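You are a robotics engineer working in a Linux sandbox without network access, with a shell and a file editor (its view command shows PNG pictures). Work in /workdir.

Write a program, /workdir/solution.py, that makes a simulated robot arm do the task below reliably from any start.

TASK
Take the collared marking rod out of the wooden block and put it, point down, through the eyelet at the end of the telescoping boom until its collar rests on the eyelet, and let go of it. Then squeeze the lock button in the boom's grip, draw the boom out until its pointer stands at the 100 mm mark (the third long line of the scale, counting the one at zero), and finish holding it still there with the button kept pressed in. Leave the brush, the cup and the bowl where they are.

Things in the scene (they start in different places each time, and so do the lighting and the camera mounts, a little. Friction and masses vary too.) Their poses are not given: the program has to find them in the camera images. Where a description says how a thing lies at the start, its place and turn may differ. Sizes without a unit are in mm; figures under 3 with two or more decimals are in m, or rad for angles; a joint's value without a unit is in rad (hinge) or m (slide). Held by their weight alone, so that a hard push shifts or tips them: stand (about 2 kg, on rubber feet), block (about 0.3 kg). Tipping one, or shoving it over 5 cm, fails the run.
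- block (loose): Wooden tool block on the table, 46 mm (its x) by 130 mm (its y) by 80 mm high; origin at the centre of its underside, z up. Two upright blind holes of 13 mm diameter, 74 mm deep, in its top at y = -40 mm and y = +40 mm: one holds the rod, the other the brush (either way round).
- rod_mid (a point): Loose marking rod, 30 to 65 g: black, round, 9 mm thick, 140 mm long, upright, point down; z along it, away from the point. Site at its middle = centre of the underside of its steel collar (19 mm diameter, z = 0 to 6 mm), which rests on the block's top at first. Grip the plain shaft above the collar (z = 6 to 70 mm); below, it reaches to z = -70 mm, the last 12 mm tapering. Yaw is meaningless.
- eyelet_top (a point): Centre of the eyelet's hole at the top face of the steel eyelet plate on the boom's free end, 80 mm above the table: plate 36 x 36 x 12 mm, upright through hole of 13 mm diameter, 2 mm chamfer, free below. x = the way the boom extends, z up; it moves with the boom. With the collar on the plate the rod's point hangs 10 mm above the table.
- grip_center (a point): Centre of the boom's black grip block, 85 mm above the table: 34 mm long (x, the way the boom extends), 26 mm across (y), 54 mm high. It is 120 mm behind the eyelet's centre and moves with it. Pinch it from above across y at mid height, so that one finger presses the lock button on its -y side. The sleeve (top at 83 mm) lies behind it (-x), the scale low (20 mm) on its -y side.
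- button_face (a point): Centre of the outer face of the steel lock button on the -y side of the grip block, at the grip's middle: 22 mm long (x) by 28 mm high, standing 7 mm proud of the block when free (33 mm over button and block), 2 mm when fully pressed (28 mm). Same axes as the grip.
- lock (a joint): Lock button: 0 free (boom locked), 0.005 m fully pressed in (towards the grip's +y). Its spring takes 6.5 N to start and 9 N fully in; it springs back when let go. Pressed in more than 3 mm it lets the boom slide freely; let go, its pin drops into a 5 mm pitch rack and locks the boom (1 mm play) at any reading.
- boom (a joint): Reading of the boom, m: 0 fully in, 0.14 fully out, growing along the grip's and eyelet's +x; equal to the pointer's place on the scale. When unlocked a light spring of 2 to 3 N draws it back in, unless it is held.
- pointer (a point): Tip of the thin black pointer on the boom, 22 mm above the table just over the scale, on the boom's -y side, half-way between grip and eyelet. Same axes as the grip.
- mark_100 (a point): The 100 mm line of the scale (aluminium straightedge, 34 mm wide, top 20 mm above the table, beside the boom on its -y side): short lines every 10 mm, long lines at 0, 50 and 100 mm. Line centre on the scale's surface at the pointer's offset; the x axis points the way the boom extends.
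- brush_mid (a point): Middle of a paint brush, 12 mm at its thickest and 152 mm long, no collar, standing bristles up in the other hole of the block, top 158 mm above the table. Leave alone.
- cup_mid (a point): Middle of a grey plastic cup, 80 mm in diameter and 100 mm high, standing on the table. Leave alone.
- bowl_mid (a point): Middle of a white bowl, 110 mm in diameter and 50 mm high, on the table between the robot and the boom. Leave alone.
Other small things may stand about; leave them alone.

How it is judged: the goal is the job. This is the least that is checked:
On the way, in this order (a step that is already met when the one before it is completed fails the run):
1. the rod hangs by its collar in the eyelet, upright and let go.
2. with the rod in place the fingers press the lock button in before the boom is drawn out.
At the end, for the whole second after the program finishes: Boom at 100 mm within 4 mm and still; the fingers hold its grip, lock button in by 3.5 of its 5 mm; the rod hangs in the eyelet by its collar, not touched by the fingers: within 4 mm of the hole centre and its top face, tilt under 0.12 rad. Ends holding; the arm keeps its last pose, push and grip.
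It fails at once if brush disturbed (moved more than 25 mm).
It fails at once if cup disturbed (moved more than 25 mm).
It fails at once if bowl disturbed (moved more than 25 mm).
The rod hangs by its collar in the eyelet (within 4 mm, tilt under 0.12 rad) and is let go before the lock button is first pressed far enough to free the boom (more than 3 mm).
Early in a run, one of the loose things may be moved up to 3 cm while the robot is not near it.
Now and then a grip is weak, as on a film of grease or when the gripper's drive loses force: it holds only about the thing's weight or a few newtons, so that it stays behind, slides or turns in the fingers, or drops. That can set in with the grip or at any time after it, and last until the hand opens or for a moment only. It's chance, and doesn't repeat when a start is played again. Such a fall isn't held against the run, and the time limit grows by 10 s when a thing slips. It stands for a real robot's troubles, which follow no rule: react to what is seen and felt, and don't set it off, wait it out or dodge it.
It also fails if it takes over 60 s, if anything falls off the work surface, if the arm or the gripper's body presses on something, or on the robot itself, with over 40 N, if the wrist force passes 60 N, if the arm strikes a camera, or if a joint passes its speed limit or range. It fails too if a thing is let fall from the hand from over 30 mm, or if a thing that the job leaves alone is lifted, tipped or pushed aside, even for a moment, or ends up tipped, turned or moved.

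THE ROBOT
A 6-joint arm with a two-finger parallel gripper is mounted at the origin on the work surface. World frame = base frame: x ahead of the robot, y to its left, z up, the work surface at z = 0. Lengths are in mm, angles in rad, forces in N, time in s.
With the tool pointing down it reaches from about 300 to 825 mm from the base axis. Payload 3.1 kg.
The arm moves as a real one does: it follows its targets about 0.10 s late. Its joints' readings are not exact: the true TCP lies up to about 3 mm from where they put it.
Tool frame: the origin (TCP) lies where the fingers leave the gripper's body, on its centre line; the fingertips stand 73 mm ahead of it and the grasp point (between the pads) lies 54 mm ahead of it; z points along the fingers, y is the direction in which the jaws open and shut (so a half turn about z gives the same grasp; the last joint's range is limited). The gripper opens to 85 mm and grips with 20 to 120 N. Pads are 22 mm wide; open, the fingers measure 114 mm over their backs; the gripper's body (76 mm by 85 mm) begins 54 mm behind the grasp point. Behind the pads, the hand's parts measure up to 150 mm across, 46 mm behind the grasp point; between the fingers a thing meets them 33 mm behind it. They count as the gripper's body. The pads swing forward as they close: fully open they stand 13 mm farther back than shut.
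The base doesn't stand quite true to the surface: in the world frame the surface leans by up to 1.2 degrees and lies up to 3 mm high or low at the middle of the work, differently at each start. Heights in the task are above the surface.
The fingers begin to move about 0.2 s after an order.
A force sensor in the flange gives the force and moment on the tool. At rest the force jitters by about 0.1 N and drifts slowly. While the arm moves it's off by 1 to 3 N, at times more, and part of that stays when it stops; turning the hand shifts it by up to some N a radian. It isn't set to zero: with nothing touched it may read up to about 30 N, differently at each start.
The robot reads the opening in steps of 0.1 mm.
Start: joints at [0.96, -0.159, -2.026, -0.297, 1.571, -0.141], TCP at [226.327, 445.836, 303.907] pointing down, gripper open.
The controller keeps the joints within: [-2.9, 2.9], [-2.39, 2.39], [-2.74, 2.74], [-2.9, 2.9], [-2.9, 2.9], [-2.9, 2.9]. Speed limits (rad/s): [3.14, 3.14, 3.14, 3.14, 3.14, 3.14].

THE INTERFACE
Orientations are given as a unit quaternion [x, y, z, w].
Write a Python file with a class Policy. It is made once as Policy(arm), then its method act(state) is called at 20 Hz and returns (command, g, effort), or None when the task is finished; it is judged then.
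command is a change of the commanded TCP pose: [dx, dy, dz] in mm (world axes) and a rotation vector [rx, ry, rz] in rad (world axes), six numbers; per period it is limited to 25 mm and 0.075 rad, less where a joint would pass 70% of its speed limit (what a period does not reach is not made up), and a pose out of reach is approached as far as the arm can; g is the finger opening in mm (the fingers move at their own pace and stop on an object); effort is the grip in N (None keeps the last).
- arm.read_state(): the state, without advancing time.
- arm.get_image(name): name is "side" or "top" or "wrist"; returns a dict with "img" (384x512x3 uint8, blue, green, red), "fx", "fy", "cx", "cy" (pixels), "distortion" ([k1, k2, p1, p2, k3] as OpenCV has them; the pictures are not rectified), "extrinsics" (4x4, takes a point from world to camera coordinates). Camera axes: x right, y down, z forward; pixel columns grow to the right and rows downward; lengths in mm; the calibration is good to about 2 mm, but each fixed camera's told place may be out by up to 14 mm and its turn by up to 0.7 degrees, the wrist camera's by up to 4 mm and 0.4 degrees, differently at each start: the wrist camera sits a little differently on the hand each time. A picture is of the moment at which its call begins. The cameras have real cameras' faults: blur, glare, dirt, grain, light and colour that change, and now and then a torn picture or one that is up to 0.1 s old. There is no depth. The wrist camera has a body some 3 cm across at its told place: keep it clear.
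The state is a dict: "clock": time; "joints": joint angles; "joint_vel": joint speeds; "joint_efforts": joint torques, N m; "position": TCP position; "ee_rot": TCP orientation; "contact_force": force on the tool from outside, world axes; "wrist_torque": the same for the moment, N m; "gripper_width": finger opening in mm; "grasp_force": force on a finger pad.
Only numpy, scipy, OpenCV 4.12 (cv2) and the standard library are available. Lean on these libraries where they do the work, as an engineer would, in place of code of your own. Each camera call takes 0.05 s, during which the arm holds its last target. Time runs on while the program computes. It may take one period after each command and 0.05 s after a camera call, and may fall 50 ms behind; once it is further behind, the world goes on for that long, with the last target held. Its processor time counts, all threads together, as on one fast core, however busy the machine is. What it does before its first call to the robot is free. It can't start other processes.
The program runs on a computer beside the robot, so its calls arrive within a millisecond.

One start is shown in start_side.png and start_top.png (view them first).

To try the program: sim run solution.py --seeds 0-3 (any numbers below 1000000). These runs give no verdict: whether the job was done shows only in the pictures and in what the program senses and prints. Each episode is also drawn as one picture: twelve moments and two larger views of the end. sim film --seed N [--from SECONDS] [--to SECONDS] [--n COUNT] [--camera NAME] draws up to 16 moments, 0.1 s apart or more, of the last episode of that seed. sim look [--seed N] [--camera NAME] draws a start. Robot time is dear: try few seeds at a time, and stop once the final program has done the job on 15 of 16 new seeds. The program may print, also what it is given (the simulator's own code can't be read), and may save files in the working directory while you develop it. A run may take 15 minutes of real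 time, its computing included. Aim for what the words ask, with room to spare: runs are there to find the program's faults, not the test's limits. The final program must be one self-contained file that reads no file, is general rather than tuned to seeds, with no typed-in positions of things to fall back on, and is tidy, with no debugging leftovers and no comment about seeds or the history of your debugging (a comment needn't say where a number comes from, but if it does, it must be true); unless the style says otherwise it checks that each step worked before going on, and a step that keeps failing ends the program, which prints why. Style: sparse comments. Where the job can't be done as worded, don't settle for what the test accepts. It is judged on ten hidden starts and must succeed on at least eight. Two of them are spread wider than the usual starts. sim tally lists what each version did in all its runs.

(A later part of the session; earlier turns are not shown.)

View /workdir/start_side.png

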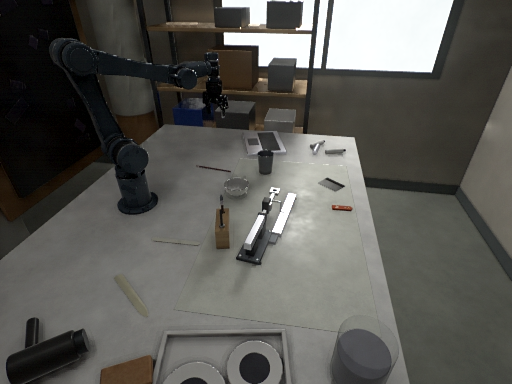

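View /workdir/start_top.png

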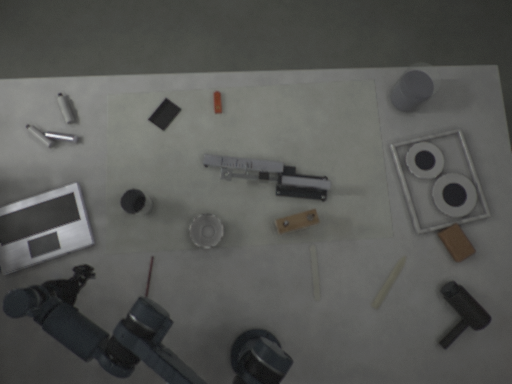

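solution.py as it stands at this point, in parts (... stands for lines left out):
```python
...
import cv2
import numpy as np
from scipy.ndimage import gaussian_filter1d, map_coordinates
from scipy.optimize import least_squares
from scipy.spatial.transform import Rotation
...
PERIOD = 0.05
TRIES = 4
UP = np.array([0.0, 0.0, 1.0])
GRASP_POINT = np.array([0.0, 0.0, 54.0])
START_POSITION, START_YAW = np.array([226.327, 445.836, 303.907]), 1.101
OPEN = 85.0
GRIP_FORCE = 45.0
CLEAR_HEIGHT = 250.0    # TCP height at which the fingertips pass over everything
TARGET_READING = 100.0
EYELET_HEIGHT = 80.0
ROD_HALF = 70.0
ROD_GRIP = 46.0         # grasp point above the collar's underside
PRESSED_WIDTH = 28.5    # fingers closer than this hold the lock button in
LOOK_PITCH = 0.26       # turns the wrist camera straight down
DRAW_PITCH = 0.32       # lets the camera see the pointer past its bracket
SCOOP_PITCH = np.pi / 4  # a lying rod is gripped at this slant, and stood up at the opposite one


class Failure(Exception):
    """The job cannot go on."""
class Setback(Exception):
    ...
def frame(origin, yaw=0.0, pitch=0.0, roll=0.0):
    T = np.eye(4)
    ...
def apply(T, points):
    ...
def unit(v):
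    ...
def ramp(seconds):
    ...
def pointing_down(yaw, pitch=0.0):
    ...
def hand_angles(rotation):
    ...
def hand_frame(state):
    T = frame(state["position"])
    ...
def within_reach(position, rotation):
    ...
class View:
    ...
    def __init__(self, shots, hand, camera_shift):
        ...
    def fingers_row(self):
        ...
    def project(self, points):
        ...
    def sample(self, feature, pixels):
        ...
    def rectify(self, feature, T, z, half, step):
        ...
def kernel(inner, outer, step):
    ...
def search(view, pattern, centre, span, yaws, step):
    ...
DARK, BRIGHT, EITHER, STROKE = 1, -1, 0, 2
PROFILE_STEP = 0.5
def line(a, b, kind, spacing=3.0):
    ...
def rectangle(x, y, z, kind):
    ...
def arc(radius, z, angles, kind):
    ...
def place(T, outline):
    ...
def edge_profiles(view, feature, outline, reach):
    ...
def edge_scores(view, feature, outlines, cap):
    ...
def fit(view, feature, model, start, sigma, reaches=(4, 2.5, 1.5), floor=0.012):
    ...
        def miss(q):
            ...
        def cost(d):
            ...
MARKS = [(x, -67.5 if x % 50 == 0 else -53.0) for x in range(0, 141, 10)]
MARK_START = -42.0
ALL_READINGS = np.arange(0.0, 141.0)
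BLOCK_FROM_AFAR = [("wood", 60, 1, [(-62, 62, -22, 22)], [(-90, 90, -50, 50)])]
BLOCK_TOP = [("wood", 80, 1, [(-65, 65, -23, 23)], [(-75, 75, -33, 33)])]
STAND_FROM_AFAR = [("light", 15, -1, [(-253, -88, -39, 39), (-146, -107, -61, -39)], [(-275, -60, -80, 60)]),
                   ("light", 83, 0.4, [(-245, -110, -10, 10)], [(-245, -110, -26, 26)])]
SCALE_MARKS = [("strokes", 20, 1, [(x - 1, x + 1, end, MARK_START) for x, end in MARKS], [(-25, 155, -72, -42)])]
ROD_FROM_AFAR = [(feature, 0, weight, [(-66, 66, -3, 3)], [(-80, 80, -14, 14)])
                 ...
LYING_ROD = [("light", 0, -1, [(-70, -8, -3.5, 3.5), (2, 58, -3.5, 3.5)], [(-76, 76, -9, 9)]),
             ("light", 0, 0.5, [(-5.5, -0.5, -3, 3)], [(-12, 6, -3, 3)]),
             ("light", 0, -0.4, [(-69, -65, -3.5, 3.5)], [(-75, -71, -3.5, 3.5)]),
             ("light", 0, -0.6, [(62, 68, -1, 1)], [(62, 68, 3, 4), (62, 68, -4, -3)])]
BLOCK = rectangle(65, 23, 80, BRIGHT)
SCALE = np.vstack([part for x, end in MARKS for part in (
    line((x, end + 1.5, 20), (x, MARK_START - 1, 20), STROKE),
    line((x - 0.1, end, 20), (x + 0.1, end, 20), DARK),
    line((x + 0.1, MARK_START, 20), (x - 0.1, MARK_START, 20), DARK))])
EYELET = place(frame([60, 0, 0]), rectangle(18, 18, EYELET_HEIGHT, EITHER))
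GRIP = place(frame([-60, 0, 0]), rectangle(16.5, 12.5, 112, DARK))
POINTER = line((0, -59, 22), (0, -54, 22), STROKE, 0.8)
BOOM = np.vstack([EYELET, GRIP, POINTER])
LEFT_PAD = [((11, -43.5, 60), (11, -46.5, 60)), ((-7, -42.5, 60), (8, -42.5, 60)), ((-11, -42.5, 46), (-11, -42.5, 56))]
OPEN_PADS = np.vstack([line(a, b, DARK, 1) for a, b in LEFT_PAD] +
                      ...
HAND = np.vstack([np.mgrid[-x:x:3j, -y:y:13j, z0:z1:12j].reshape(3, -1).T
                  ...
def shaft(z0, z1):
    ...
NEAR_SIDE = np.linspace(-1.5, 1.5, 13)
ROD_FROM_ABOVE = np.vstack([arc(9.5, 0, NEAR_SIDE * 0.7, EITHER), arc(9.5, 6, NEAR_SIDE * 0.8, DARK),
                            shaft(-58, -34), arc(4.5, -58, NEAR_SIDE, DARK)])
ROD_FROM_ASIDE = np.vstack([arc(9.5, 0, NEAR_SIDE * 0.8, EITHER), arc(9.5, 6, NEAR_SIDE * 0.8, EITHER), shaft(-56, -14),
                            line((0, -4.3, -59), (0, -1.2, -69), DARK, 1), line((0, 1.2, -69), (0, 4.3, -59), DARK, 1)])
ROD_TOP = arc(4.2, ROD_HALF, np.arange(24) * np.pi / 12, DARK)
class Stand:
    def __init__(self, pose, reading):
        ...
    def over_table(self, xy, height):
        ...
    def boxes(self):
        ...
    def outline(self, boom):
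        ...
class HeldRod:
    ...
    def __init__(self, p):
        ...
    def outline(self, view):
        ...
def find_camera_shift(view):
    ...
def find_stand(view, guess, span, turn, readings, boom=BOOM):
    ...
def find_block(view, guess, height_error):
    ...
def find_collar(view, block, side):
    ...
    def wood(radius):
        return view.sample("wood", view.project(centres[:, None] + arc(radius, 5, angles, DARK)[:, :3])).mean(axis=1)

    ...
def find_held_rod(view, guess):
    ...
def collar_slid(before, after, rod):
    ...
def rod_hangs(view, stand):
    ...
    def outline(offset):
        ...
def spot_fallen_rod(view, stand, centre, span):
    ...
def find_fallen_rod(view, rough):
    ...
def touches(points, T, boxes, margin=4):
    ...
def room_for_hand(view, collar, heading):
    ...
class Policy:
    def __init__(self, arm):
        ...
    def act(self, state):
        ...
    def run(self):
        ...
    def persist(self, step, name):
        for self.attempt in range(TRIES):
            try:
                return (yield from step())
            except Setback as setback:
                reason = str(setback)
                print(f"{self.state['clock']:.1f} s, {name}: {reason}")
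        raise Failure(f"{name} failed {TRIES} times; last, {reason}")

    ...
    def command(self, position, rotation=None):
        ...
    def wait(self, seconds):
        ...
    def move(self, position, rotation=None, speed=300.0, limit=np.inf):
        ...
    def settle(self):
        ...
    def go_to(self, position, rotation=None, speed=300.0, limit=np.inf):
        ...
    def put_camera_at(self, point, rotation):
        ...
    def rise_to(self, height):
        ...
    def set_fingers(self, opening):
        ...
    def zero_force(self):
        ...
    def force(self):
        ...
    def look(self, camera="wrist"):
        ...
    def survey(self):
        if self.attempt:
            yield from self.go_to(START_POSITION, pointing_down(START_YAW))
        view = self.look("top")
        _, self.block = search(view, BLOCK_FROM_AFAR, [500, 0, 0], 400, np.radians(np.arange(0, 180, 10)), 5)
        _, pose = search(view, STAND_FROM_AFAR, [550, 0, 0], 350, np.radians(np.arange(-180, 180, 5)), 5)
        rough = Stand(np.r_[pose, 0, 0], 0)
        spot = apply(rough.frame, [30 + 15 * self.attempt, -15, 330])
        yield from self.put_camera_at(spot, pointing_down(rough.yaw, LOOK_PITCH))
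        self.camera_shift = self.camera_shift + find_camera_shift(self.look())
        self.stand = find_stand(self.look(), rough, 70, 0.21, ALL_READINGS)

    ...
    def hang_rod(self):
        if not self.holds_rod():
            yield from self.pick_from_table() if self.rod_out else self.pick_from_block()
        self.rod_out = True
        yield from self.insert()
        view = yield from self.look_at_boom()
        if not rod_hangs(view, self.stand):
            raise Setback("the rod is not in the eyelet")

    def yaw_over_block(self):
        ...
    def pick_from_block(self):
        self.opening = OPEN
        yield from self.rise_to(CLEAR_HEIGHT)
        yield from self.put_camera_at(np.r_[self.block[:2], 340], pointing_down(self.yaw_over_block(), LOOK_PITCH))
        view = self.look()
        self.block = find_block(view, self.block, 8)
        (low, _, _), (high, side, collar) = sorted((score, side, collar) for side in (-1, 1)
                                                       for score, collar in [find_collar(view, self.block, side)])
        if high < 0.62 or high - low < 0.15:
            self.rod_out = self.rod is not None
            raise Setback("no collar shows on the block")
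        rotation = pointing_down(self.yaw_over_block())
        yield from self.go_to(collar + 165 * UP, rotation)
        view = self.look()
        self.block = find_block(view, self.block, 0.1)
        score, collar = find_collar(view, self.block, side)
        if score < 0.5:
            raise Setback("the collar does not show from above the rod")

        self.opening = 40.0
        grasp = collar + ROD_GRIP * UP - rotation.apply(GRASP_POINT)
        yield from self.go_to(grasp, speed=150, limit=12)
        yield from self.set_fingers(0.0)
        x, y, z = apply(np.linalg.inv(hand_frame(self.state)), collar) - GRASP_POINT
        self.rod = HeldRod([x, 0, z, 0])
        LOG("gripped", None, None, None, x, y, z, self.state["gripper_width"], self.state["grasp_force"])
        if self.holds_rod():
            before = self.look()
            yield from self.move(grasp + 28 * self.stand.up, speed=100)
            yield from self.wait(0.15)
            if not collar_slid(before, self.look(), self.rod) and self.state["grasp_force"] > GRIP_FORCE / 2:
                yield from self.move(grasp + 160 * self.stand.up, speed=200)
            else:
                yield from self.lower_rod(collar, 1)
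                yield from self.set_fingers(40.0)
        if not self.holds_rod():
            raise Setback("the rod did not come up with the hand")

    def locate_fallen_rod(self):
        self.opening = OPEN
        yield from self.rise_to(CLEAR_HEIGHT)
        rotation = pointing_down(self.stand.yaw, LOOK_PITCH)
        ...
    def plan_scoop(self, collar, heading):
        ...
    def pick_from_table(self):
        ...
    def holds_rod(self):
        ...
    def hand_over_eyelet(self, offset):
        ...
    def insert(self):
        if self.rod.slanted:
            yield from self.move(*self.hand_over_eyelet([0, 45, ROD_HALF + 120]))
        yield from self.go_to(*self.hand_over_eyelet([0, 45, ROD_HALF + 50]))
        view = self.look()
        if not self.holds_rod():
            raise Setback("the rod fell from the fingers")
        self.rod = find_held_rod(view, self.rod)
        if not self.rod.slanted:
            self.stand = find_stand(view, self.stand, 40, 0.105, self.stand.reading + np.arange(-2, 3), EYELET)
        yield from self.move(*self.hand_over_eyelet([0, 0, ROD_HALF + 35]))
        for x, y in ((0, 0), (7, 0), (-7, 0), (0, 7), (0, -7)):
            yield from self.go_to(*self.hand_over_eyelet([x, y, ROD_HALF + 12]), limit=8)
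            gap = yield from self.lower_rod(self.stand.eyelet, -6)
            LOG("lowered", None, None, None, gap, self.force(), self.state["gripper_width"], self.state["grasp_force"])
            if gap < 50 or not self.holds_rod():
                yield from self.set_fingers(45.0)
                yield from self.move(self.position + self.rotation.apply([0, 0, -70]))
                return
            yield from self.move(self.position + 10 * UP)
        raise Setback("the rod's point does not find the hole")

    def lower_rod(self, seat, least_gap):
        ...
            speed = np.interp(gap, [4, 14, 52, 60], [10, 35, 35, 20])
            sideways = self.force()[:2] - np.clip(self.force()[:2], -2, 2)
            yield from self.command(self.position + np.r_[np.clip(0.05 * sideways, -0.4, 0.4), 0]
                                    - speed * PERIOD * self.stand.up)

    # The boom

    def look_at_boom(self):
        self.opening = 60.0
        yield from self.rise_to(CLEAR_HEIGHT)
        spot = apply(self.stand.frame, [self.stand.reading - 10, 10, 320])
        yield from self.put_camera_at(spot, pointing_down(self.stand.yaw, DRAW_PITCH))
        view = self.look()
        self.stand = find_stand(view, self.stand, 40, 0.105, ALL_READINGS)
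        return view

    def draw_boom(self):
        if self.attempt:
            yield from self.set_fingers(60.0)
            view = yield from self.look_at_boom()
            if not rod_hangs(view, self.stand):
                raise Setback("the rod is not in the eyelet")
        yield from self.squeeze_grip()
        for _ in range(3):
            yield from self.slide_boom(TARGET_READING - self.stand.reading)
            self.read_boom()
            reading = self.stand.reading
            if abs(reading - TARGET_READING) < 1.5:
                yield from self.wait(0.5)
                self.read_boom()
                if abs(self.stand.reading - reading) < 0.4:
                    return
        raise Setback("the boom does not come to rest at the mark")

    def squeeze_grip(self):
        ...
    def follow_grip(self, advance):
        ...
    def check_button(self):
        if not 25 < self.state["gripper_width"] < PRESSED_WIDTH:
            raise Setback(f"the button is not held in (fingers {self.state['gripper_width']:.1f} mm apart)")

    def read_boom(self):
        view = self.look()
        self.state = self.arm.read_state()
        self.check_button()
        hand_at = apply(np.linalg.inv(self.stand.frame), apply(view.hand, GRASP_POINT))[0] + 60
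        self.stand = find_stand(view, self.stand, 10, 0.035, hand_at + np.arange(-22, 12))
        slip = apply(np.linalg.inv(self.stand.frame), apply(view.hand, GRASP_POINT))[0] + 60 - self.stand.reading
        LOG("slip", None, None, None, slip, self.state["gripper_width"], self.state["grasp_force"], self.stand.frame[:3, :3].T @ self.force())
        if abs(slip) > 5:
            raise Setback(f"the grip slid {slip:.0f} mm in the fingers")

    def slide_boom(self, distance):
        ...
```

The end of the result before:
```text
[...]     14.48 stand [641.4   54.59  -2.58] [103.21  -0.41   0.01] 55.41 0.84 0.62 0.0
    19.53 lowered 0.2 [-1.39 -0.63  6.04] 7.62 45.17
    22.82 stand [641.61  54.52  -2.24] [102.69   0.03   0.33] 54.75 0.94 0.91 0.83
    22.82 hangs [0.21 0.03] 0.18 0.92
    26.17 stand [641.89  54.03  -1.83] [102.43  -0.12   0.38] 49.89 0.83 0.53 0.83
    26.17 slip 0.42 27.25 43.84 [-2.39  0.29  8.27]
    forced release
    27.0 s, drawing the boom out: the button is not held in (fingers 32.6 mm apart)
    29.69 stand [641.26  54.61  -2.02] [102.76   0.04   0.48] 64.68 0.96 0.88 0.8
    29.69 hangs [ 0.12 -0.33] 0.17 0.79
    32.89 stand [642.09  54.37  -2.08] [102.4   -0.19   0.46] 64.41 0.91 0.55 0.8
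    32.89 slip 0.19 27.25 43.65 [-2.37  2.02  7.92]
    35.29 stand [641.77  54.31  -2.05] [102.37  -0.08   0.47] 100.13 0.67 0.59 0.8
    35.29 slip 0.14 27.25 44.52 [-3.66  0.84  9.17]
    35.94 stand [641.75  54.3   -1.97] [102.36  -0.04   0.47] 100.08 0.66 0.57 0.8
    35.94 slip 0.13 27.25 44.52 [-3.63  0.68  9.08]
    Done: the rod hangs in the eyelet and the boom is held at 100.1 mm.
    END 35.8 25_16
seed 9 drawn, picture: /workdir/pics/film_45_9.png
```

```bash
cd /workdir; python3 - <<'E'
s=open('solution.py').read()
def rep(a,b):
    global s
    assert s.count(a)==1,a
    s=s.replace(a,b)
rep('''        if not self.holds_rod():
            yield from self.pick_from_table() if self.rod_out else self.pick_from_block()
        self.rod_out = True
        yield from self.insert()
        view = yield from self.look_at_boom()
        if not rod_hangs(view, self.stand):
            raise Setback("the rod is not in the eyelet")
''','''        if not self.rod_out:
            yield from self.pick_from_block()
            self.rod_out = True
        elif not self.holds_rod():
            if (yield from self.inspect_boom()):
                return
            yield from self.pick_from_table()
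        yield from self.insert()
        if not (yield from self.inspect_boom()):
            raise Setback("the rod is not in the eyelet")
''')
rep('''    def look_at_boom(self):
''','''    def inspect_boom(self):
        """Finds the stand afresh. Returns whether the rod hangs in the eyelet."""
''')
rep("[self.stand.reading - 10, 10, 320])","[self.stand.reading - 10, 10, 320] + self.detour)")
rep("        return view\n","        return rod_hangs(view, self.stand)\n")
rep('''            view = yield from self.look_at_boom()
            if not rod_hangs(view, self.stand):
''','''            self.stand = Stand(self.stand.pose, self.reading_at_hand())
            if not (yield from self.inspect_boom()):
''')
rep('''        for self.attempt in range(TRIES):
''','''        for self.attempt, self.detour in enumerate(DETOURS):
''')
rep("failed {TRIES} times","failed {len(DETOURS)} times")
rep("TRIES = 4\n","")
rep("LOOK_PITCH = 0.26","DETOURS = np.array([[0, 0, 0], [15, 15, 0], [-10, 25, 10], [25, 0, 10]])  # each try looks from another spot\nLOOK_PITCH = 0.26")
rep("[30 + 15 * self.attempt, -15, 330])","[30, -15, 330] + self.detour)")
rep("np.r_[self.block[:2], 340], pointing_down(self.yaw_over_block(), LOOK_PITCH))","np.r_[self.block[:2], 340] + self.detour / 2,\n                                      pointing_down(self.yaw_over_block(), LOOK_PITCH))")
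rep("self.hand_over_eyelet([0, 45, ROD_HALF + 50]))","self.hand_over_eyelet([0, 45, ROD_HALF + 50] + self.detour))")
rep("self.hand_over_eyelet([0, 0, ROD_HALF + 35]))","self.hand_over_eyelet([0, 0, ROD_HALF + 35]), limit=10)")
rep('''        if not 25 < self.state["gripper_width"] < PRESSED_WIDTH:
            raise Setback(f"the button is not held in (fingers {self.state['gripper_width']:.1f} mm apart)")
''','''        width, force = self.state["gripper_width"], self.state["grasp_force"]
        if not PRESSED_WIDTHS[0] < width < PRESSED_WIDTHS[1] or force < GRIP_FORCE / 3:
            raise Setback(f"the button is not held in firmly (fingers {width:.1f} mm apart, {force:.0f} N)")

    def reading_at_hand(self):
        """The reading that the boom has if its grip is centred between the pads."""
        return apply(np.linalg.inv(self.stand.frame) @ hand_frame(self.state), GRASP_POINT)[0] + 60
''')
rep("PRESSED_WIDTH = 28.5    # fingers closer than this hold the lock button in","PRESSED_WIDTHS = 26.3, 28.5  # finger openings that hold the lock button in")
rep('''        hand_at = apply(np.linalg.inv(self.stand.frame), apply(view.hand, GRASP_POINT))[0] + 60
''','')
rep("hand_at + np.arange(-22, 12)","self.reading_at_hand() + np.arange(-22, 12)")
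rep("apply(np.linalg.inv(self.stand.frame), apply(view.hand, GRASP_POINT))[0] + 60 - self.stand.reading","self.reading_at_hand() - self.stand.reading")
open('solution.py','w').write(s)
E
grep -v 'LOG(' solution.py
```

```text
"""Hang the marking rod in the boom's eyelet, then draw the boom out to its 100 mm mark.

Lengths are in mm. The stand's frame lies on the table under the boom's axis, level with the
scale's zero, x along the boom. The block's frame has x along its long side.
"""
import cv2
import numpy as np
from scipy.ndimage import gaussian_filter1d, map_coordinates
from scipy.optimize import least_squares
from scipy.spatial.transform import Rotation

cv2.setNumThreads(1)

PERIOD = 0.05
UP = np.array([0.0, 0.0, 1.0])
GRASP_POINT = np.array([0.0, 0.0, 54.0])
START_POSITION, START_YAW = np.array([226.327, 445.836, 303.907]), 1.101
OPEN = 85.0
GRIP_FORCE = 45.0
CLEAR_HEIGHT = 250.0    # TCP height at which the fingertips pass over everything
TARGET_READING = 100.0
EYELET_HEIGHT = 80.0
ROD_HALF = 70.0
ROD_GRIP = 46.0         # grasp point above the collar's underside
PRESSED_WIDTHS = 26.3, 28.5  # finger openings that hold the lock button in
DETOURS = np.array([[0, 0, 0], [15, 15, 0], [-10, 25, 10], [25, 0, 10]])  # each try looks from another spot
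LOOK_PITCH = 0.26       # turns the wrist camera straight down
DRAW_PITCH = 0.32       # lets the camera see the pointer past its bracket
SCOOP_PITCH = np.pi / 4  # a lying rod is gripped at this slant, and stood up at the opposite one


class Failure(Exception):
    """The job cannot go on."""


class Setback(Exception):
    """A step went wrong and may be tried again."""


def frame(origin, yaw=0.0, pitch=0.0, roll=0.0):
    T = np.eye(4)
    T[:3, :3] = Rotation.from_euler("ZYX", [yaw, pitch, roll]).as_matrix()
    T[:3, 3] = origin
    return T


def apply(T, points):
    return np.asarray(points, float) @ T[:3, :3].T + T[:3, 3]


def unit(v):
    return v / np.linalg.norm(v, axis=-1, keepdims=True)


def ramp(seconds):
    """Smooth progress from 0 to 1, one value a period."""
    t = np.linspace(0, 1, int(np.ceil(max(seconds, 0.2) / PERIOD)) + 1)[1:]
    return t * t * (3 - 2 * t)


def pointing_down(yaw, pitch=0.0):
    return Rotation.from_euler("ZYX", [yaw, -pitch, np.pi])


def hand_angles(rotation):
    return (rotation * pointing_down(0)).as_euler("ZYX")


def hand_frame(state):
    T = frame(state["position"])
    T[:3, :3] = Rotation.from_quat(state["ee_rot"]).as_matrix()
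    return T


def within_reach(position, rotation):
    """Whether the elbow is neither stretched nor folded up in this pose."""
    shoulder_height, stretched, wrist_link, hand_length, side_offset = 234.2, 694.4, 207.7, 159.9, 70.3
    fingers = rotation.apply(UP)
    wrist = position - hand_length * fingers
    base = frame(0, np.arctan2(wrist[1], wrist[0]) - np.arcsin(side_offset / np.linalg.norm(wrist[:2])))[:3, :3]
    wrist, fingers = wrist @ base, fingers @ base
    forearm_end = wrist[::2] - wrist_link * unit(np.array([-fingers[2], fingers[0]]))
    return 180 < np.linalg.norm(forearm_end - [0, shoulder_height]) < stretched - 15


# ---------------------------------------------------------------- pictures

class View:
    """The median of some shots, undistorted, with its camera."""

    def __init__(self, shots, hand, camera_shift):
        shot = shots[len(shots) // 2]
        self.hand = hand
        self.K = np.array([[shot["fx"], 0, shot["cx"]], [0, shot["fy"], shot["cy"]], [0, 0, 1]])
        self.E = np.asarray(shot["extrinsics"], float) @ frame(-hand[:3, :3] @ camera_shift)
        self.centre = np.linalg.inv(self.E)[:3, 3]
        self.mount = apply(np.linalg.inv(hand), self.centre)
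        img = np.median([s["img"] for s in shots], axis=0).astype(np.float32)
        maps = cv2.initUndistortRectifyMap(self.K, np.asarray(shot["distortion"], float), None, self.K,
                                           img.shape[1::-1], cv2.CV_32FC1)
        self.img = cv2.remap(img, *maps, cv2.INTER_LINEAR, borderMode=cv2.BORDER_REPLICATE)
        level = self.img.mean(axis=2) + 25
        self.grey = level / np.median(level)
        self.light = np.log(self.grey)
        self.strokes = cv2.morphologyEx(self.light, cv2.MORPH_BLACKHAT, np.ones((7, 7), np.uint8))
        self.bars = cv2.morphologyEx(self.light, cv2.MORPH_BLACKHAT, np.ones((13, 13), np.uint8))
        warmth = (self.img[..., 2] - self.img[..., 0]) / level
        self.warmth = warmth - np.median(warmth)
        self.wood = np.clip(self.warmth / 0.35, 0, 1)

    @property
    def fingers_row(self):
        """The row of the wrist picture below which the open fingers may show."""
        return int(self.project(apply(self.hand, [14, 0, 62]))[1])

    def project(self, points):
        p = apply(self.E, points) @ self.K.T
        return p[..., :2] / p[..., 2:]

    def sample(self, feature, pixels):
        return map_coordinates(getattr(self, feature), np.moveaxis(pixels[..., ::-1], -1, 0), order=1, cval=np.nan)

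    def rectify(self, feature, T, z, half, step):
        """The plane at height z of frame T, on a grid of half[0] by half[1] cells to either side."""
        grid = np.array([[step, 0, -half[0] * step], [0, step, -half[1] * step], [0, 0, z], [0, 0, 1]])
        image = getattr(self, feature)
        return cv2.warpPerspective(image, self.K @ (self.E @ T)[:3] @ grid, tuple(2 * half + 1),
                                   flags=cv2.INTER_LINEAR | cv2.WARP_INVERSE_MAP,
                                   borderValue=float(np.median(image[::8, ::8])))


def kernel(inner, outer, step):
    """Mean over the inner boxes (x0, x1, y0, y1) less the mean over what they leave of the outer ones."""
    half = np.ceil(np.abs(inner + outer).reshape(-1, 2, 2).max(axis=(0, 2)) / step).astype(int)
    x, y = np.meshgrid(*(np.arange(-h, h + 1) * step for h in half))
    a, b = (np.any([(x0 <= x) & (x <= x1) & (y0 <= y) & (y <= y1) for x0, x1, y0, y1 in boxes], axis=0)
            for boxes in (inner, outer))
    b &= ~a
    return (a / a.sum() - b / b.sum()).astype(np.float32)


def search(view, pattern, centre, span, yaws, step):
    """Score and [x, y, z, yaw] of the best match of a pattern within span of centre.

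    A pattern is a list of flat layers: (feature, height, weight, inner boxes, outer boxes).
    """
    layers = [(feature, z, weight * kernel(inner, outer, step)) for feature, z, weight, inner, outer in pattern]
    n = int(span / step)
    outside = np.hypot(*np.mgrid[-n:n + 1, -n:n + 1]) > n
    best = (-np.inf, None)
    for yaw in yaws:
        T = frame(centre, yaw)
        score = sum(cv2.matchTemplate(view.rectify(feature, T, z, n + np.array(k.shape[::-1]) // 2, step), k, cv2.TM_CCORR)
                    for feature, z, k in layers)
        score[outside] = -np.inf
        _, top, _, at = cv2.minMaxLoc(score)
        if top > best[0]:
            best = (top, np.r_[apply(T, [(at[0] - n) * step, (at[1] - n) * step, 0]), yaw])
    return best


# An outline is an array of rows [point, tangent, kind] that runs anticlockwise as the camera sees it.
# The kind tells how its inside compares with its outside; a STROKE is a thin dark line.
DARK, BRIGHT, EITHER, STROKE = 1, -1, 0, 2
PROFILE_STEP = 0.5


def line(a, b, kind, spacing=3.0):
    a, b = np.array(a, float), np.array(b, float)
    n = max(1, round(np.linalg.norm(b - a) / spacing))
    points = a + np.outer((np.arange(n) + 0.5) / n, b - a)
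    return np.c_[points, np.tile(np.r_[unit(b - a), kind], (n, 1))]


def rectangle(x, y, z, kind):
    corners = [(-x, -y, z), (x, -y, z), (x, y, z), (-x, y, z)]
    return np.vstack([line(corners[i - 1], corners[i], kind) for i in range(4)])


def arc(radius, z, angles, kind):
    c, s, one = np.cos(angles), np.sin(angles), np.ones(len(angles))
    return np.c_[radius * c, radius * s, z * one, -s, c, 0 * one, kind * one]


def place(T, outline):
    return np.c_[apply(T, outline[:, :3]), outline[:, 3:6] @ T[:3, :3].T, outline[:, 6]]


def edge_profiles(view, feature, outline, reach):
    """Pixels and normals of an outline, and the edge strength along each normal."""
    at = view.project(outline[:, :3])
    along = unit(view.project(outline[:, :3] + outline[:, 3:6]) - at)
    normal = np.c_[-along[:, 1], along[:, 0]]
    pixels = at[:, None] + np.arange(-reach - 2.5, reach + 2.6, PROFILE_STEP)[:, None] * normal[:, None]
    profile = np.mean([view.sample(feature, pixels + k * along[:, None]) for k in (-1, 0, 1)], axis=0)
    profile -= profile.mean(axis=1, keepdims=True)
    slope = gaussian_filter1d(profile, 1.2, order=1, mode="nearest") / PROFILE_STEP
    ridge = gaussian_filter1d(profile, 1.8, order=2, mode="nearest") / PROFILE_STEP ** 2
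    kind = outline[:, 6:]
    strength = np.select([kind == EITHER, kind == STROKE], [np.abs(slope), 1.5 * ridge], slope * kind)
    return at, normal, np.nan_to_num(strength[:, 4:-4])


def edge_scores(view, feature, outlines, cap):
    """Mean edge strength under each of some outlines of equal length."""
    strength = edge_profiles(view, feature, np.vstack(outlines), 1)[2].max(axis=1)
    return np.clip(strength, 0, cap).reshape(len(outlines), -1).mean(axis=1)


def fit(view, feature, model, start, sigma, reaches=(4, 2.5, 1.5), floor=0.012):
    """Fits the outline model(p) to the picture. Returns p and which of the points lie on an edge."""
    p = start = np.array(start, float)
    sigma = np.array(sigma, float)
    for reach in reaches:
        at, normal, strength = edge_profiles(view, feature, model(p), reach)
        offsets = np.arange(-reach, reach + 0.1, PROFILE_STEP)
        a, b, c = strength[:, :-2], strength[:, 1:-1], strength[:, 2:]
        merit = b * ((b > a) & (b >= c) & (b > floor)) * np.exp(-0.5 * (offsets / reach) ** 2)
        peak = np.arange(len(at)), merit.argmax(axis=1)
        found, a, b, c = merit[peak] > 0, a[peak], b[peak], c[peak]
        shift = offsets[peak[1]] + 0.5 * PROFILE_STEP * (a - c) / np.minimum(a - 2 * b + c, -1e-9)
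        target = at + np.where(found, shift, 0)[:, None] * normal
        weight = found * np.sqrt(np.clip(b / (4 * floor), 0, 1))

        def miss(q):
            return ((view.project(model(q)[:, :3]) - target) * normal).sum(axis=1)

        def cost(d):
            q = p + d * sigma
            r = miss(q) / (0.35 * reach)
            return np.r_[weight * np.sign(r) * np.sqrt(np.log1p(r * r)), (q - start) / sigma]

        p = p + sigma * least_squares(cost, np.zeros(len(p)), xtol=1e-3, ftol=1e-3, max_nfev=10).x
    return p, found & (np.abs(miss(p)) < 1.0)


# ---------------------------------------------------------------- the things

MARKS = [(x, -67.5 if x % 50 == 0 else -53.0) for x in range(0, 141, 10)]
MARK_START = -42.0
ALL_READINGS = np.arange(0.0, 141.0)

BLOCK_FROM_AFAR = [("wood", 60, 1, [(-62, 62, -22, 22)], [(-90, 90, -50, 50)])]
BLOCK_TOP = [("wood", 80, 1, [(-65, 65, -23, 23)], [(-75, 75, -33, 33)])]
STAND_FROM_AFAR = [("light", 15, -1, [(-253, -88, -39, 39), (-146, -107, -61, -39)], [(-275, -60, -80, 60)]),
                   ("light", 83, 0.4, [(-245, -110, -10, 10)], [(-245, -110, -26, 26)])]
SCALE_MARKS = [("strokes", 20, 1, [(x - 1, x + 1, end, MARK_START) for x, end in MARKS], [(-25, 155, -72, -42)])]
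ROD_FROM_AFAR = [(feature, 0, weight, [(-66, 66, -3, 3)], [(-80, 80, -14, 14)])
                 for feature, weight in (("bars", 1), ("wood", -1))]
# Shaft, collar, blunt end and taper, with x towards the point.
LYING_ROD = [("light", 0, -1, [(-70, -8, -3.5, 3.5), (2, 58, -3.5, 3.5)], [(-76, 76, -9, 9)]),
             ("light", 0, 0.5, [(-5.5, -0.5, -3, 3)], [(-12, 6, -3, 3)]),
             ("light", 0, -0.4, [(-69, -65, -3.5, 3.5)], [(-75, -71, -3.5, 3.5)]),
             ("light", 0, -0.6, [(62, 68, -1, 1)], [(62, 68, 3, 4), (62, 68, -4, -3)])]

BLOCK = rectangle(65, 23, 80, BRIGHT)
SCALE = np.vstack([part for x, end in MARKS for part in (
    line((x, end + 1.5, 20), (x, MARK_START - 1, 20), STROKE),
    line((x - 0.1, end, 20), (x + 0.1, end, 20), DARK),
    line((x + 0.1, MARK_START, 20), (x - 0.1, MARK_START, 20), DARK))])
EYELET = place(frame([60, 0, 0]), rectangle(18, 18, EYELET_HEIGHT, EITHER))
GRIP = place(frame([-60, 0, 0]), rectangle(16.5, 12.5, 112, DARK))
POINTER = line((0, -59, 22), (0, -54, 22), STROKE, 0.8)
BOOM = np.vstack([EYELET, GRIP, POINTER])
LEFT_PAD = [((11, -43.5, 60), (11, -46.5, 60)), ((-7, -42.5, 60), (8, -42.5, 60)), ((-11, -42.5, 46), (-11, -42.5, 56))]
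OPEN_PADS = np.vstack([line(a, b, DARK, 1) for a, b in LEFT_PAD] +
                      [line(np.multiply(b, (1, -1, 1)), np.multiply(a, (1, -1, 1)), DARK, 1) for a, b in LEFT_PAD])
# Fingers, links, knuckles and body of the partly open hand: half sizes in x and y, and span in z.
HAND = np.vstack([np.mgrid[-x:x:3j, -y:y:13j, z0:z1:12j].reshape(3, -1).T
                  for x, y, z0, z1 in ((11, 26, 38, 73), (18, 45, 20, 38), (20, 68, -10, 20), (42, 45, -160, 0))])


def shaft(z0, z1):
    """Both sides of the rod's shaft, for a rod whose x axis is turned to the camera."""
    return np.vstack([line((0, -4.5, z1), (0, -4.5, z0), DARK), line((0, 4.5, z0), (0, 4.5, z1), DARK)])


NEAR_SIDE = np.linspace(-1.5, 1.5, 13)
ROD_FROM_ABOVE = np.vstack([arc(9.5, 0, NEAR_SIDE * 0.7, EITHER), arc(9.5, 6, NEAR_SIDE * 0.8, DARK),
                            shaft(-58, -34), arc(4.5, -58, NEAR_SIDE, DARK)])
ROD_FROM_ASIDE = np.vstack([arc(9.5, 0, NEAR_SIDE * 0.8, EITHER), arc(9.5, 6, NEAR_SIDE * 0.8, EITHER), shaft(-56, -14),
                            line((0, -4.3, -59), (0, -1.2, -69), DARK, 1), line((0, 1.2, -69), (0, 4.3, -59), DARK, 1)])
ROD_TOP = arc(4.2, ROD_HALF, np.arange(24) * np.pi / 12, DARK)


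class Stand:
    def __init__(self, pose, reading):
        self.pose, self.reading = np.array(pose), reading
        self.frame = frame(pose[:3], *pose[3:])
        self.yaw = pose[3]
        self.up = self.frame[:3, 2]
        self.eyelet = apply(self.frame, [reading + 60, 0, EYELET_HEIGHT])

    def over_table(self, xy, height):
        return np.r_[xy, self.pose[2] - (xy - self.pose[:2]) @ self.up[:2] + height]

    def boxes(self):
        r = self.reading
        return [(-255, -88, -61, 39, 20), (-255, -88, -14, 14, 85), (-107, 168, -74, -38, 20),
                (-88, r + 78, -18, 18, 80), (r - 5, r + 5, -45, 0, 80), (r - 77, r - 43, -20, 13, 112)]

    def outline(self, boom):
        return place(self.frame, np.vstack([SCALE, boom + np.r_[self.reading, np.zeros(6)]]))


class HeldRod:
    """The rod in the tool frame: where its axis crosses the pads, how far below that its collar is, its tilt."""

    def __init__(self, p):
        self.p = np.array(p, float)
        x, y, self.hang, self.tilt = p
        self.axis = -np.array([np.sin(self.tilt), 0, np.cos(self.tilt)])
        self.collar = GRASP_POINT + [x, y, 0] - self.hang * self.axis
        self.slanted = self.tilt > SCOOP_PITCH / 2

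    def outline(self, view):
        side = unit(np.cross(self.axis, view.mount - self.collar))
        T = np.eye(4)
        T[:3] = np.c_[np.cross(side, self.axis), side, self.axis, self.collar]
        return place(view.hand @ T, ROD_FROM_ASIDE if self.slanted else ROD_FROM_ABOVE)


def find_camera_shift(view):
    """How far the wrist camera sits from its told place, from the open pads."""
< truncated lines 325-499 >
...n"])
            yield from self.wait(PERIOD)
            still = still + 1 if np.linalg.norm(self.state["position"] - before) < 0.12 else 0
            if still == 3:
                break

    def go_to(self, position, rotation=None, speed=300.0, limit=np.inf):
        """A move through free air that ends at rest."""
        yield from self.move(position, rotation, speed, limit)
        yield from self.settle()
        reached = Rotation.from_quat(self.state["ee_rot"])
        if np.linalg.norm(self.state["position"] - position) > 8 or (reached * self.rotation.inv()).magnitude() > 0.03:
            self.position, self.rotation = np.array(self.state["position"]), reached
            raise Setback("the arm did not reach its pose")

    def put_camera_at(self, point, rotation):
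        yield from self.go_to(point - rotation.apply(self.camera_mount), rotation)

    def rise_to(self, height):
        if self.position[2] < height:
            yield from self.move(np.r_[self.position[:2], height])

    def set_fingers(self, opening):
        self.opening = opening
        yield from self.wait(0.3)
        for _ in range(20):
            before = self.state["gripper_width"]
            yield from self.wait(0.1)
            if abs(self.state["gripper_width"] - before) < 0.2:
                break

    # Sensing

    def zero_force(self):
        self.tare = np.array(self.state["contact_force"])

    def force(self):
        return self.state["contact_force"] - self.tare

    def look(self, camera="wrist"):
        shots = [self.arm.get_image(camera)]
        hand = hand_frame(self.arm.read_state())
        shots += [self.arm.get_image(camera) for _ in range(2)]
        return View(shots, hand, self.camera_shift * (camera == "wrist"))

    def survey(self):
        if self.attempt:
            yield from self.go_to(START_POSITION, pointing_down(START_YAW))
        view = self.look("top")
        _, self.block = search(view, BLOCK_FROM_AFAR, [500, 0, 0], 400, np.radians(np.arange(0, 180, 10)), 5)
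        _, pose = search(view, STAND_FROM_AFAR, [550, 0, 0], 350, np.radians(np.arange(-180, 180, 5)), 5)
        rough = Stand(np.r_[pose, 0, 0], 0)
        spot = apply(rough.frame, [30, -15, 330] + self.detour)
        yield from self.put_camera_at(spot, pointing_down(rough.yaw, LOOK_PITCH))
        self.camera_shift = self.camera_shift + find_camera_shift(self.look())
        self.stand = find_stand(self.look(), rough, 70, 0.21, ALL_READINGS)

    # The rod

    def hang_rod(self):
        if not self.rod_out:
            yield from self.pick_from_block()
            self.rod_out = True
        elif not self.holds_rod():
            if (yield from self.inspect_boom()):
                return
            yield from self.pick_from_table()
        yield from self.insert()
        if not (yield from self.inspect_boom()):
            raise Setback("the rod is not in the eyelet")

    def yaw_over_block(self):
        """Along the block, as near to the boom's direction as the last joint allows."""
        yaw = self.stand.yaw + (self.block[3] - self.stand.yaw + np.pi / 2) % np.pi - np.pi / 2
        bearing = np.arctan2(self.block[1], self.block[0])
        return np.clip(yaw, bearing - 2.2, bearing + 2.2)

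    def pick_from_block(self):
        self.opening = OPEN
        yield from self.rise_to(CLEAR_HEIGHT)
        yield from self.put_camera_at(np.r_[self.block[:2], 340] + self.detour / 2,
                                      pointing_down(self.yaw_over_block(), LOOK_PITCH))
        view = self.look()
        self.block = find_block(view, self.block, 8)
        (low, _, _), (high, side, collar) = sorted((score, side, collar) for side in (-1, 1)
                                                       for score, collar in [find_collar(view, self.block, side)])
        if high < 0.62 or high - low < 0.15:
            self.rod_out = self.rod is not None
            raise Setback("no collar shows on the block")
        rotation = pointing_down(self.yaw_over_block())
        yield from self.go_to(collar + 165 * UP, rotation)
        view = self.look()
        self.block = find_block(view, self.block, 0.1)
        score, collar = find_collar(view, self.block, side)
        if score < 0.5:
            raise Setback("the collar does not show from above the rod")

        self.opening = 40.0
        grasp = collar + ROD_GRIP * UP - rotation.apply(GRASP_POINT)
        yield from self.go_to(grasp, speed=150, limit=12)
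        yield from self.set_fingers(0.0)
        x, y, z = apply(np.linalg.inv(hand_frame(self.state)), collar) - GRASP_POINT
        self.rod = HeldRod([x, 0, z, 0])
        if self.holds_rod():
            before = self.look()
            yield from self.move(grasp + 28 * self.stand.up, speed=100)
            yield from self.wait(0.15)
            if not collar_slid(before, self.look(), self.rod) and self.state["grasp_force"] > GRIP_FORCE / 2:
                yield from self.move(grasp + 160 * self.stand.up, speed=200)
            else:
                yield from self.lower_rod(collar, 1)
                yield from self.set_fingers(40.0)
        if not self.holds_rod():
            raise Setback("the rod did not come up with the hand")

    def locate_fallen_rod(self):
        self.opening = OPEN
        yield from self.rise_to(CLEAR_HEIGHT)
        rotation = pointing_down(self.stand.yaw, LOOK_PITCH)
        ahead = self.stand.frame[:3, 0]
        for centre in (apply(self.stand.frame, [self.stand.reading + 90, 70, 0]), self.block[:3]):
            yield from self.put_camera_at(np.r_[(centre - 120 * ahead)[:2], 480], rotation)
            overview = self.look()
            rough = spot_fallen_rod(overview, self.stand, centre, 280)
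            if rough is not None:
                height = 340 if np.linalg.norm(rough[:2] - self.block[:2]) < 200 else 280
                yield from self.put_camera_at(np.r_[rough[:2] - 25 * ahead[:2], height], rotation)
                view = self.look()
                collar, heading = find_fallen_rod(view, rough)
                if not room_for_hand(overview, collar, heading) or not room_for_hand(view, collar, heading):
                    raise Failure("the rod fell too close to other things")
                return collar, heading
        raise Failure("the rod fell and is nowhere to be seen")

    def plan_scoop(self, collar, heading):
        """A slanted grip on the lying rod that the arm reaches, clear of stand and block."""
        bearing = np.arctan2(collar[1], collar[0]) - 0.15
        yaw = bearing + np.clip((heading - bearing + np.pi) % (2 * np.pi) - np.pi, -2.6, 2.6)
        rotation = pointing_down(np.clip(yaw, -3.1, 3.1), SCOOP_PITCH)
        for distance in (32, 44, 56):
            pinch = collar - distance * frame(0, heading)[:3, 0]
            grasp = pinch + 21 * UP - rotation.apply(GRASP_POINT)
            hand = grasp - 6 * UP + rotation.apply(HAND)
            if (all(within_reach(grasp + lift * UP, rotation) for lift in (0, 90, 180))
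                    and not touches(hand, self.stand.frame, self.stand.boxes())
                    and not touches(hand, frame(self.block[:3], self.block[3]), [(-65, 65, -23, 23, 160)])):
                return distance, pinch, grasp, rotation
        raise Failure("the rod fell where the hand cannot get at it")

    def pick_from_table(self):
        collar, heading = yield from self.locate_fallen_rod()
        distance, pinch, grasp, rotation = self.plan_scoop(collar, heading)
        above = grasp + 180 * UP
        self.opening = 32.0
        yield from self.move(above, rotation)
        yield from self.move(grasp + 60 * UP, speed=200, limit=8)
        yield from self.go_to(grasp, speed=70, limit=8)
        self.zero_force()
        while self.force()[2] < 4 and self.position[2] > grasp[2] - 20:
            yield from self.command(self.position - 10 * PERIOD * UP)
        yield from self.command(np.r_[self.position[:2], self.state["position"][2] + 0.5])
        yield from self.set_fingers(0.0)
        x, _, z = apply(np.linalg.inv(hand_frame(self.state)), pinch) - GRASP_POINT
        self.rod = HeldRod([x - z * np.tan(SCOOP_PITCH), 0, distance + z / np.cos(SCOOP_PITCH), SCOOP_PITCH])
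        yield from self.move(above, speed=200, limit=10)
        if not self.holds_rod():
            raise Setback("the rod did not come up from the table")

    def holds_rod(self):
        return 3 < self.state["gripper_width"] < 12

    def hand_over_eyelet(self, offset):
        """The hand's pose with the rod upright and its collar at an offset from the eyelet, in the stand's axes."""
        axes = self.stand.frame[:3, :3]
        backwards = abs(hand_angles(self.rotation)[0] - self.stand.yaw) > 2
        rotation = Rotation.from_matrix(axes) * pointing_down(np.pi * backwards, -self.rod.tilt)
        return self.stand.eyelet + axes @ offset - rotation.apply(self.rod.collar), rotation

    def insert(self):
        if self.rod.slanted:
            yield from self.move(*self.hand_over_eyelet([0, 45, ROD_HALF + 120]))
        yield from self.go_to(*self.hand_over_eyelet([0, 45, ROD_HALF + 50] + self.detour))
        view = self.look()
        if not self.holds_rod():
            raise Setback("the rod fell from the fingers")
        self.rod = find_held_rod(view, self.rod)
        if not self.rod.slanted:
            self.stand = find_stand(view, self.stand, 40, 0.105, self.stand.reading + np.arange(-2, 3), EYELET)
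        yield from self.move(*self.hand_over_eyelet([0, 0, ROD_HALF + 35]), limit=10)
        for x, y in ((0, 0), (7, 0), (-7, 0), (0, 7), (0, -7)):
            yield from self.go_to(*self.hand_over_eyelet([x, y, ROD_HALF + 12]), limit=8)
            gap = yield from self.lower_rod(self.stand.eyelet, -6)
            if gap < 50 or not self.holds_rod():
                yield from self.set_fingers(45.0)
                yield from self.move(self.position + self.rotation.apply([0, 0, -70]))
                return
            yield from self.move(self.position + 10 * UP)
        raise Setback("the rod's point does not find the hole")

    def lower_rod(self, seat, least_gap):
        """Lowers the rod until it meets something. Returns the collar's height over its seat."""
        self.zero_force()
        while True:
            gap = (apply(hand_frame(self.state), self.rod.collar) - seat) @ self.stand.up
            if self.force()[2] > 4 or gap < least_gap or not self.holds_rod():
                yield from self.command(np.r_[self.position[:2], self.state["position"][2]])
                return gap
            speed = np.interp(gap, [4, 14, 52, 60], [10, 35, 35, 20])
            sideways = self.force()[:2] - np.clip(self.force()[:2], -2, 2)
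            yield from self.command(self.position + np.r_[np.clip(0.05 * sideways, -0.4, 0.4), 0]
                                    - speed * PERIOD * self.stand.up)

    # The boom

    def inspect_boom(self):
        """Finds the stand afresh. Returns whether the rod hangs in the eyelet."""
        self.opening = 60.0
        yield from self.rise_to(CLEAR_HEIGHT)
        spot = apply(self.stand.frame, [self.stand.reading - 10, 10, 320] + self.detour)
        yield from self.put_camera_at(spot, pointing_down(self.stand.yaw, DRAW_PITCH))
        view = self.look()
        self.stand = find_stand(view, self.stand, 40, 0.105, ALL_READINGS)
        return rod_hangs(view, self.stand)

    def draw_boom(self):
        if self.attempt:
            yield from self.set_fingers(60.0)
            self.stand = Stand(self.stand.pose, self.reading_at_hand())
            if not (yield from self.inspect_boom()):
                raise Setback("the rod is not in the eyelet")
        yield from self.squeeze_grip()
        for _ in range(3):
            yield from self.slide_boom(TARGET_READING - self.stand.reading)
            self.read_boom()
            reading = self.stand.reading
            if abs(reading - TARGET_READING) < 1.5:
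                yield from self.wait(0.5)
                self.read_boom()
                if abs(self.stand.reading - reading) < 0.4:
                    return
        raise Setback("the boom does not come to rest at the mark")

    def squeeze_grip(self):
        rotation = Rotation.from_matrix(self.stand.frame[:3, :3]) * pointing_down(0, DRAW_PITCH)
        grasp = apply(self.stand.frame, [self.stand.reading - 60, -2.5, 89]) - rotation.apply(GRASP_POINT)
        yield from self.move(grasp + 50 * UP, rotation)
        self.opening = 42.0
        yield from self.go_to(grasp, speed=150, limit=12)
        self.zero_force()
        self.felt = np.zeros(3)
        for self.opening in np.arange(36.0, 25.0, -0.6):
            yield from self.follow_grip(0)
        self.opening = 0.0
        for _ in range(12):
            yield from self.follow_grip(0)
        self.read_boom()

    def follow_grip(self, advance):
        """Advances along the boom. Across it the hand yields to the force, leaning lightly down on the stand."""
        axes = self.stand.frame[:3, :3]
        self.felt += 0.5 * (self.force() @ axes - self.felt)
        lead = (self.position - self.state["position"]) @ axes
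        lead[0] += advance
        lead[1:] = 0.2 * (self.felt[1:] - np.clip(self.felt[1:], [-1.5, 2], [1.5, 5]))
        yield from self.command(self.state["position"] + axes @ lead)

    def check_button(self):
        width, force = self.state["gripper_width"], self.state["grasp_force"]
        if not PRESSED_WIDTHS[0] < width < PRESSED_WIDTHS[1] or force < GRIP_FORCE / 3:
            raise Setback(f"the button is not held in firmly (fingers {width:.1f} mm apart, {force:.0f} N)")

    def reading_at_hand(self):
        """The reading that the boom has if its grip is centred between the pads."""
        return apply(np.linalg.inv(self.stand.frame) @ hand_frame(self.state), GRASP_POINT)[0] + 60

    def read_boom(self):
        view = self.look()
        self.state = self.arm.read_state()
        self.check_button()
        self.stand = find_stand(view, self.stand, 10, 0.035, self.reading_at_hand() + np.arange(-22, 12))
        slip = self.reading_at_hand() - self.stand.reading
        if abs(slip) > 5:
            raise Setback(f"the grip slid {slip:.0f} mm in the fingers")

    def slide_boom(self, distance):
        """The arm trails its target by the play in its joints, so the target runs on until the hand has arrived."""
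        along = self.stand.frame[:3, 0]
        goal, sense, speed = self.state["position"] @ along + distance, np.sign(distance), 0.0
        while (left := sense * (goal - self.state["position"] @ along)) > 0.4:
            speed = min(speed + 5, 40, 3 + 1.8 * left)
            yield from self.follow_grip(sense * speed * PERIOD)
            self.check_button()
            if abs(self.felt[0]) > 12 or abs((self.position - self.state["position"]) @ along) > 25:
                raise Setback("the boom does not slide")
        yield from self.wait(0.4)
```

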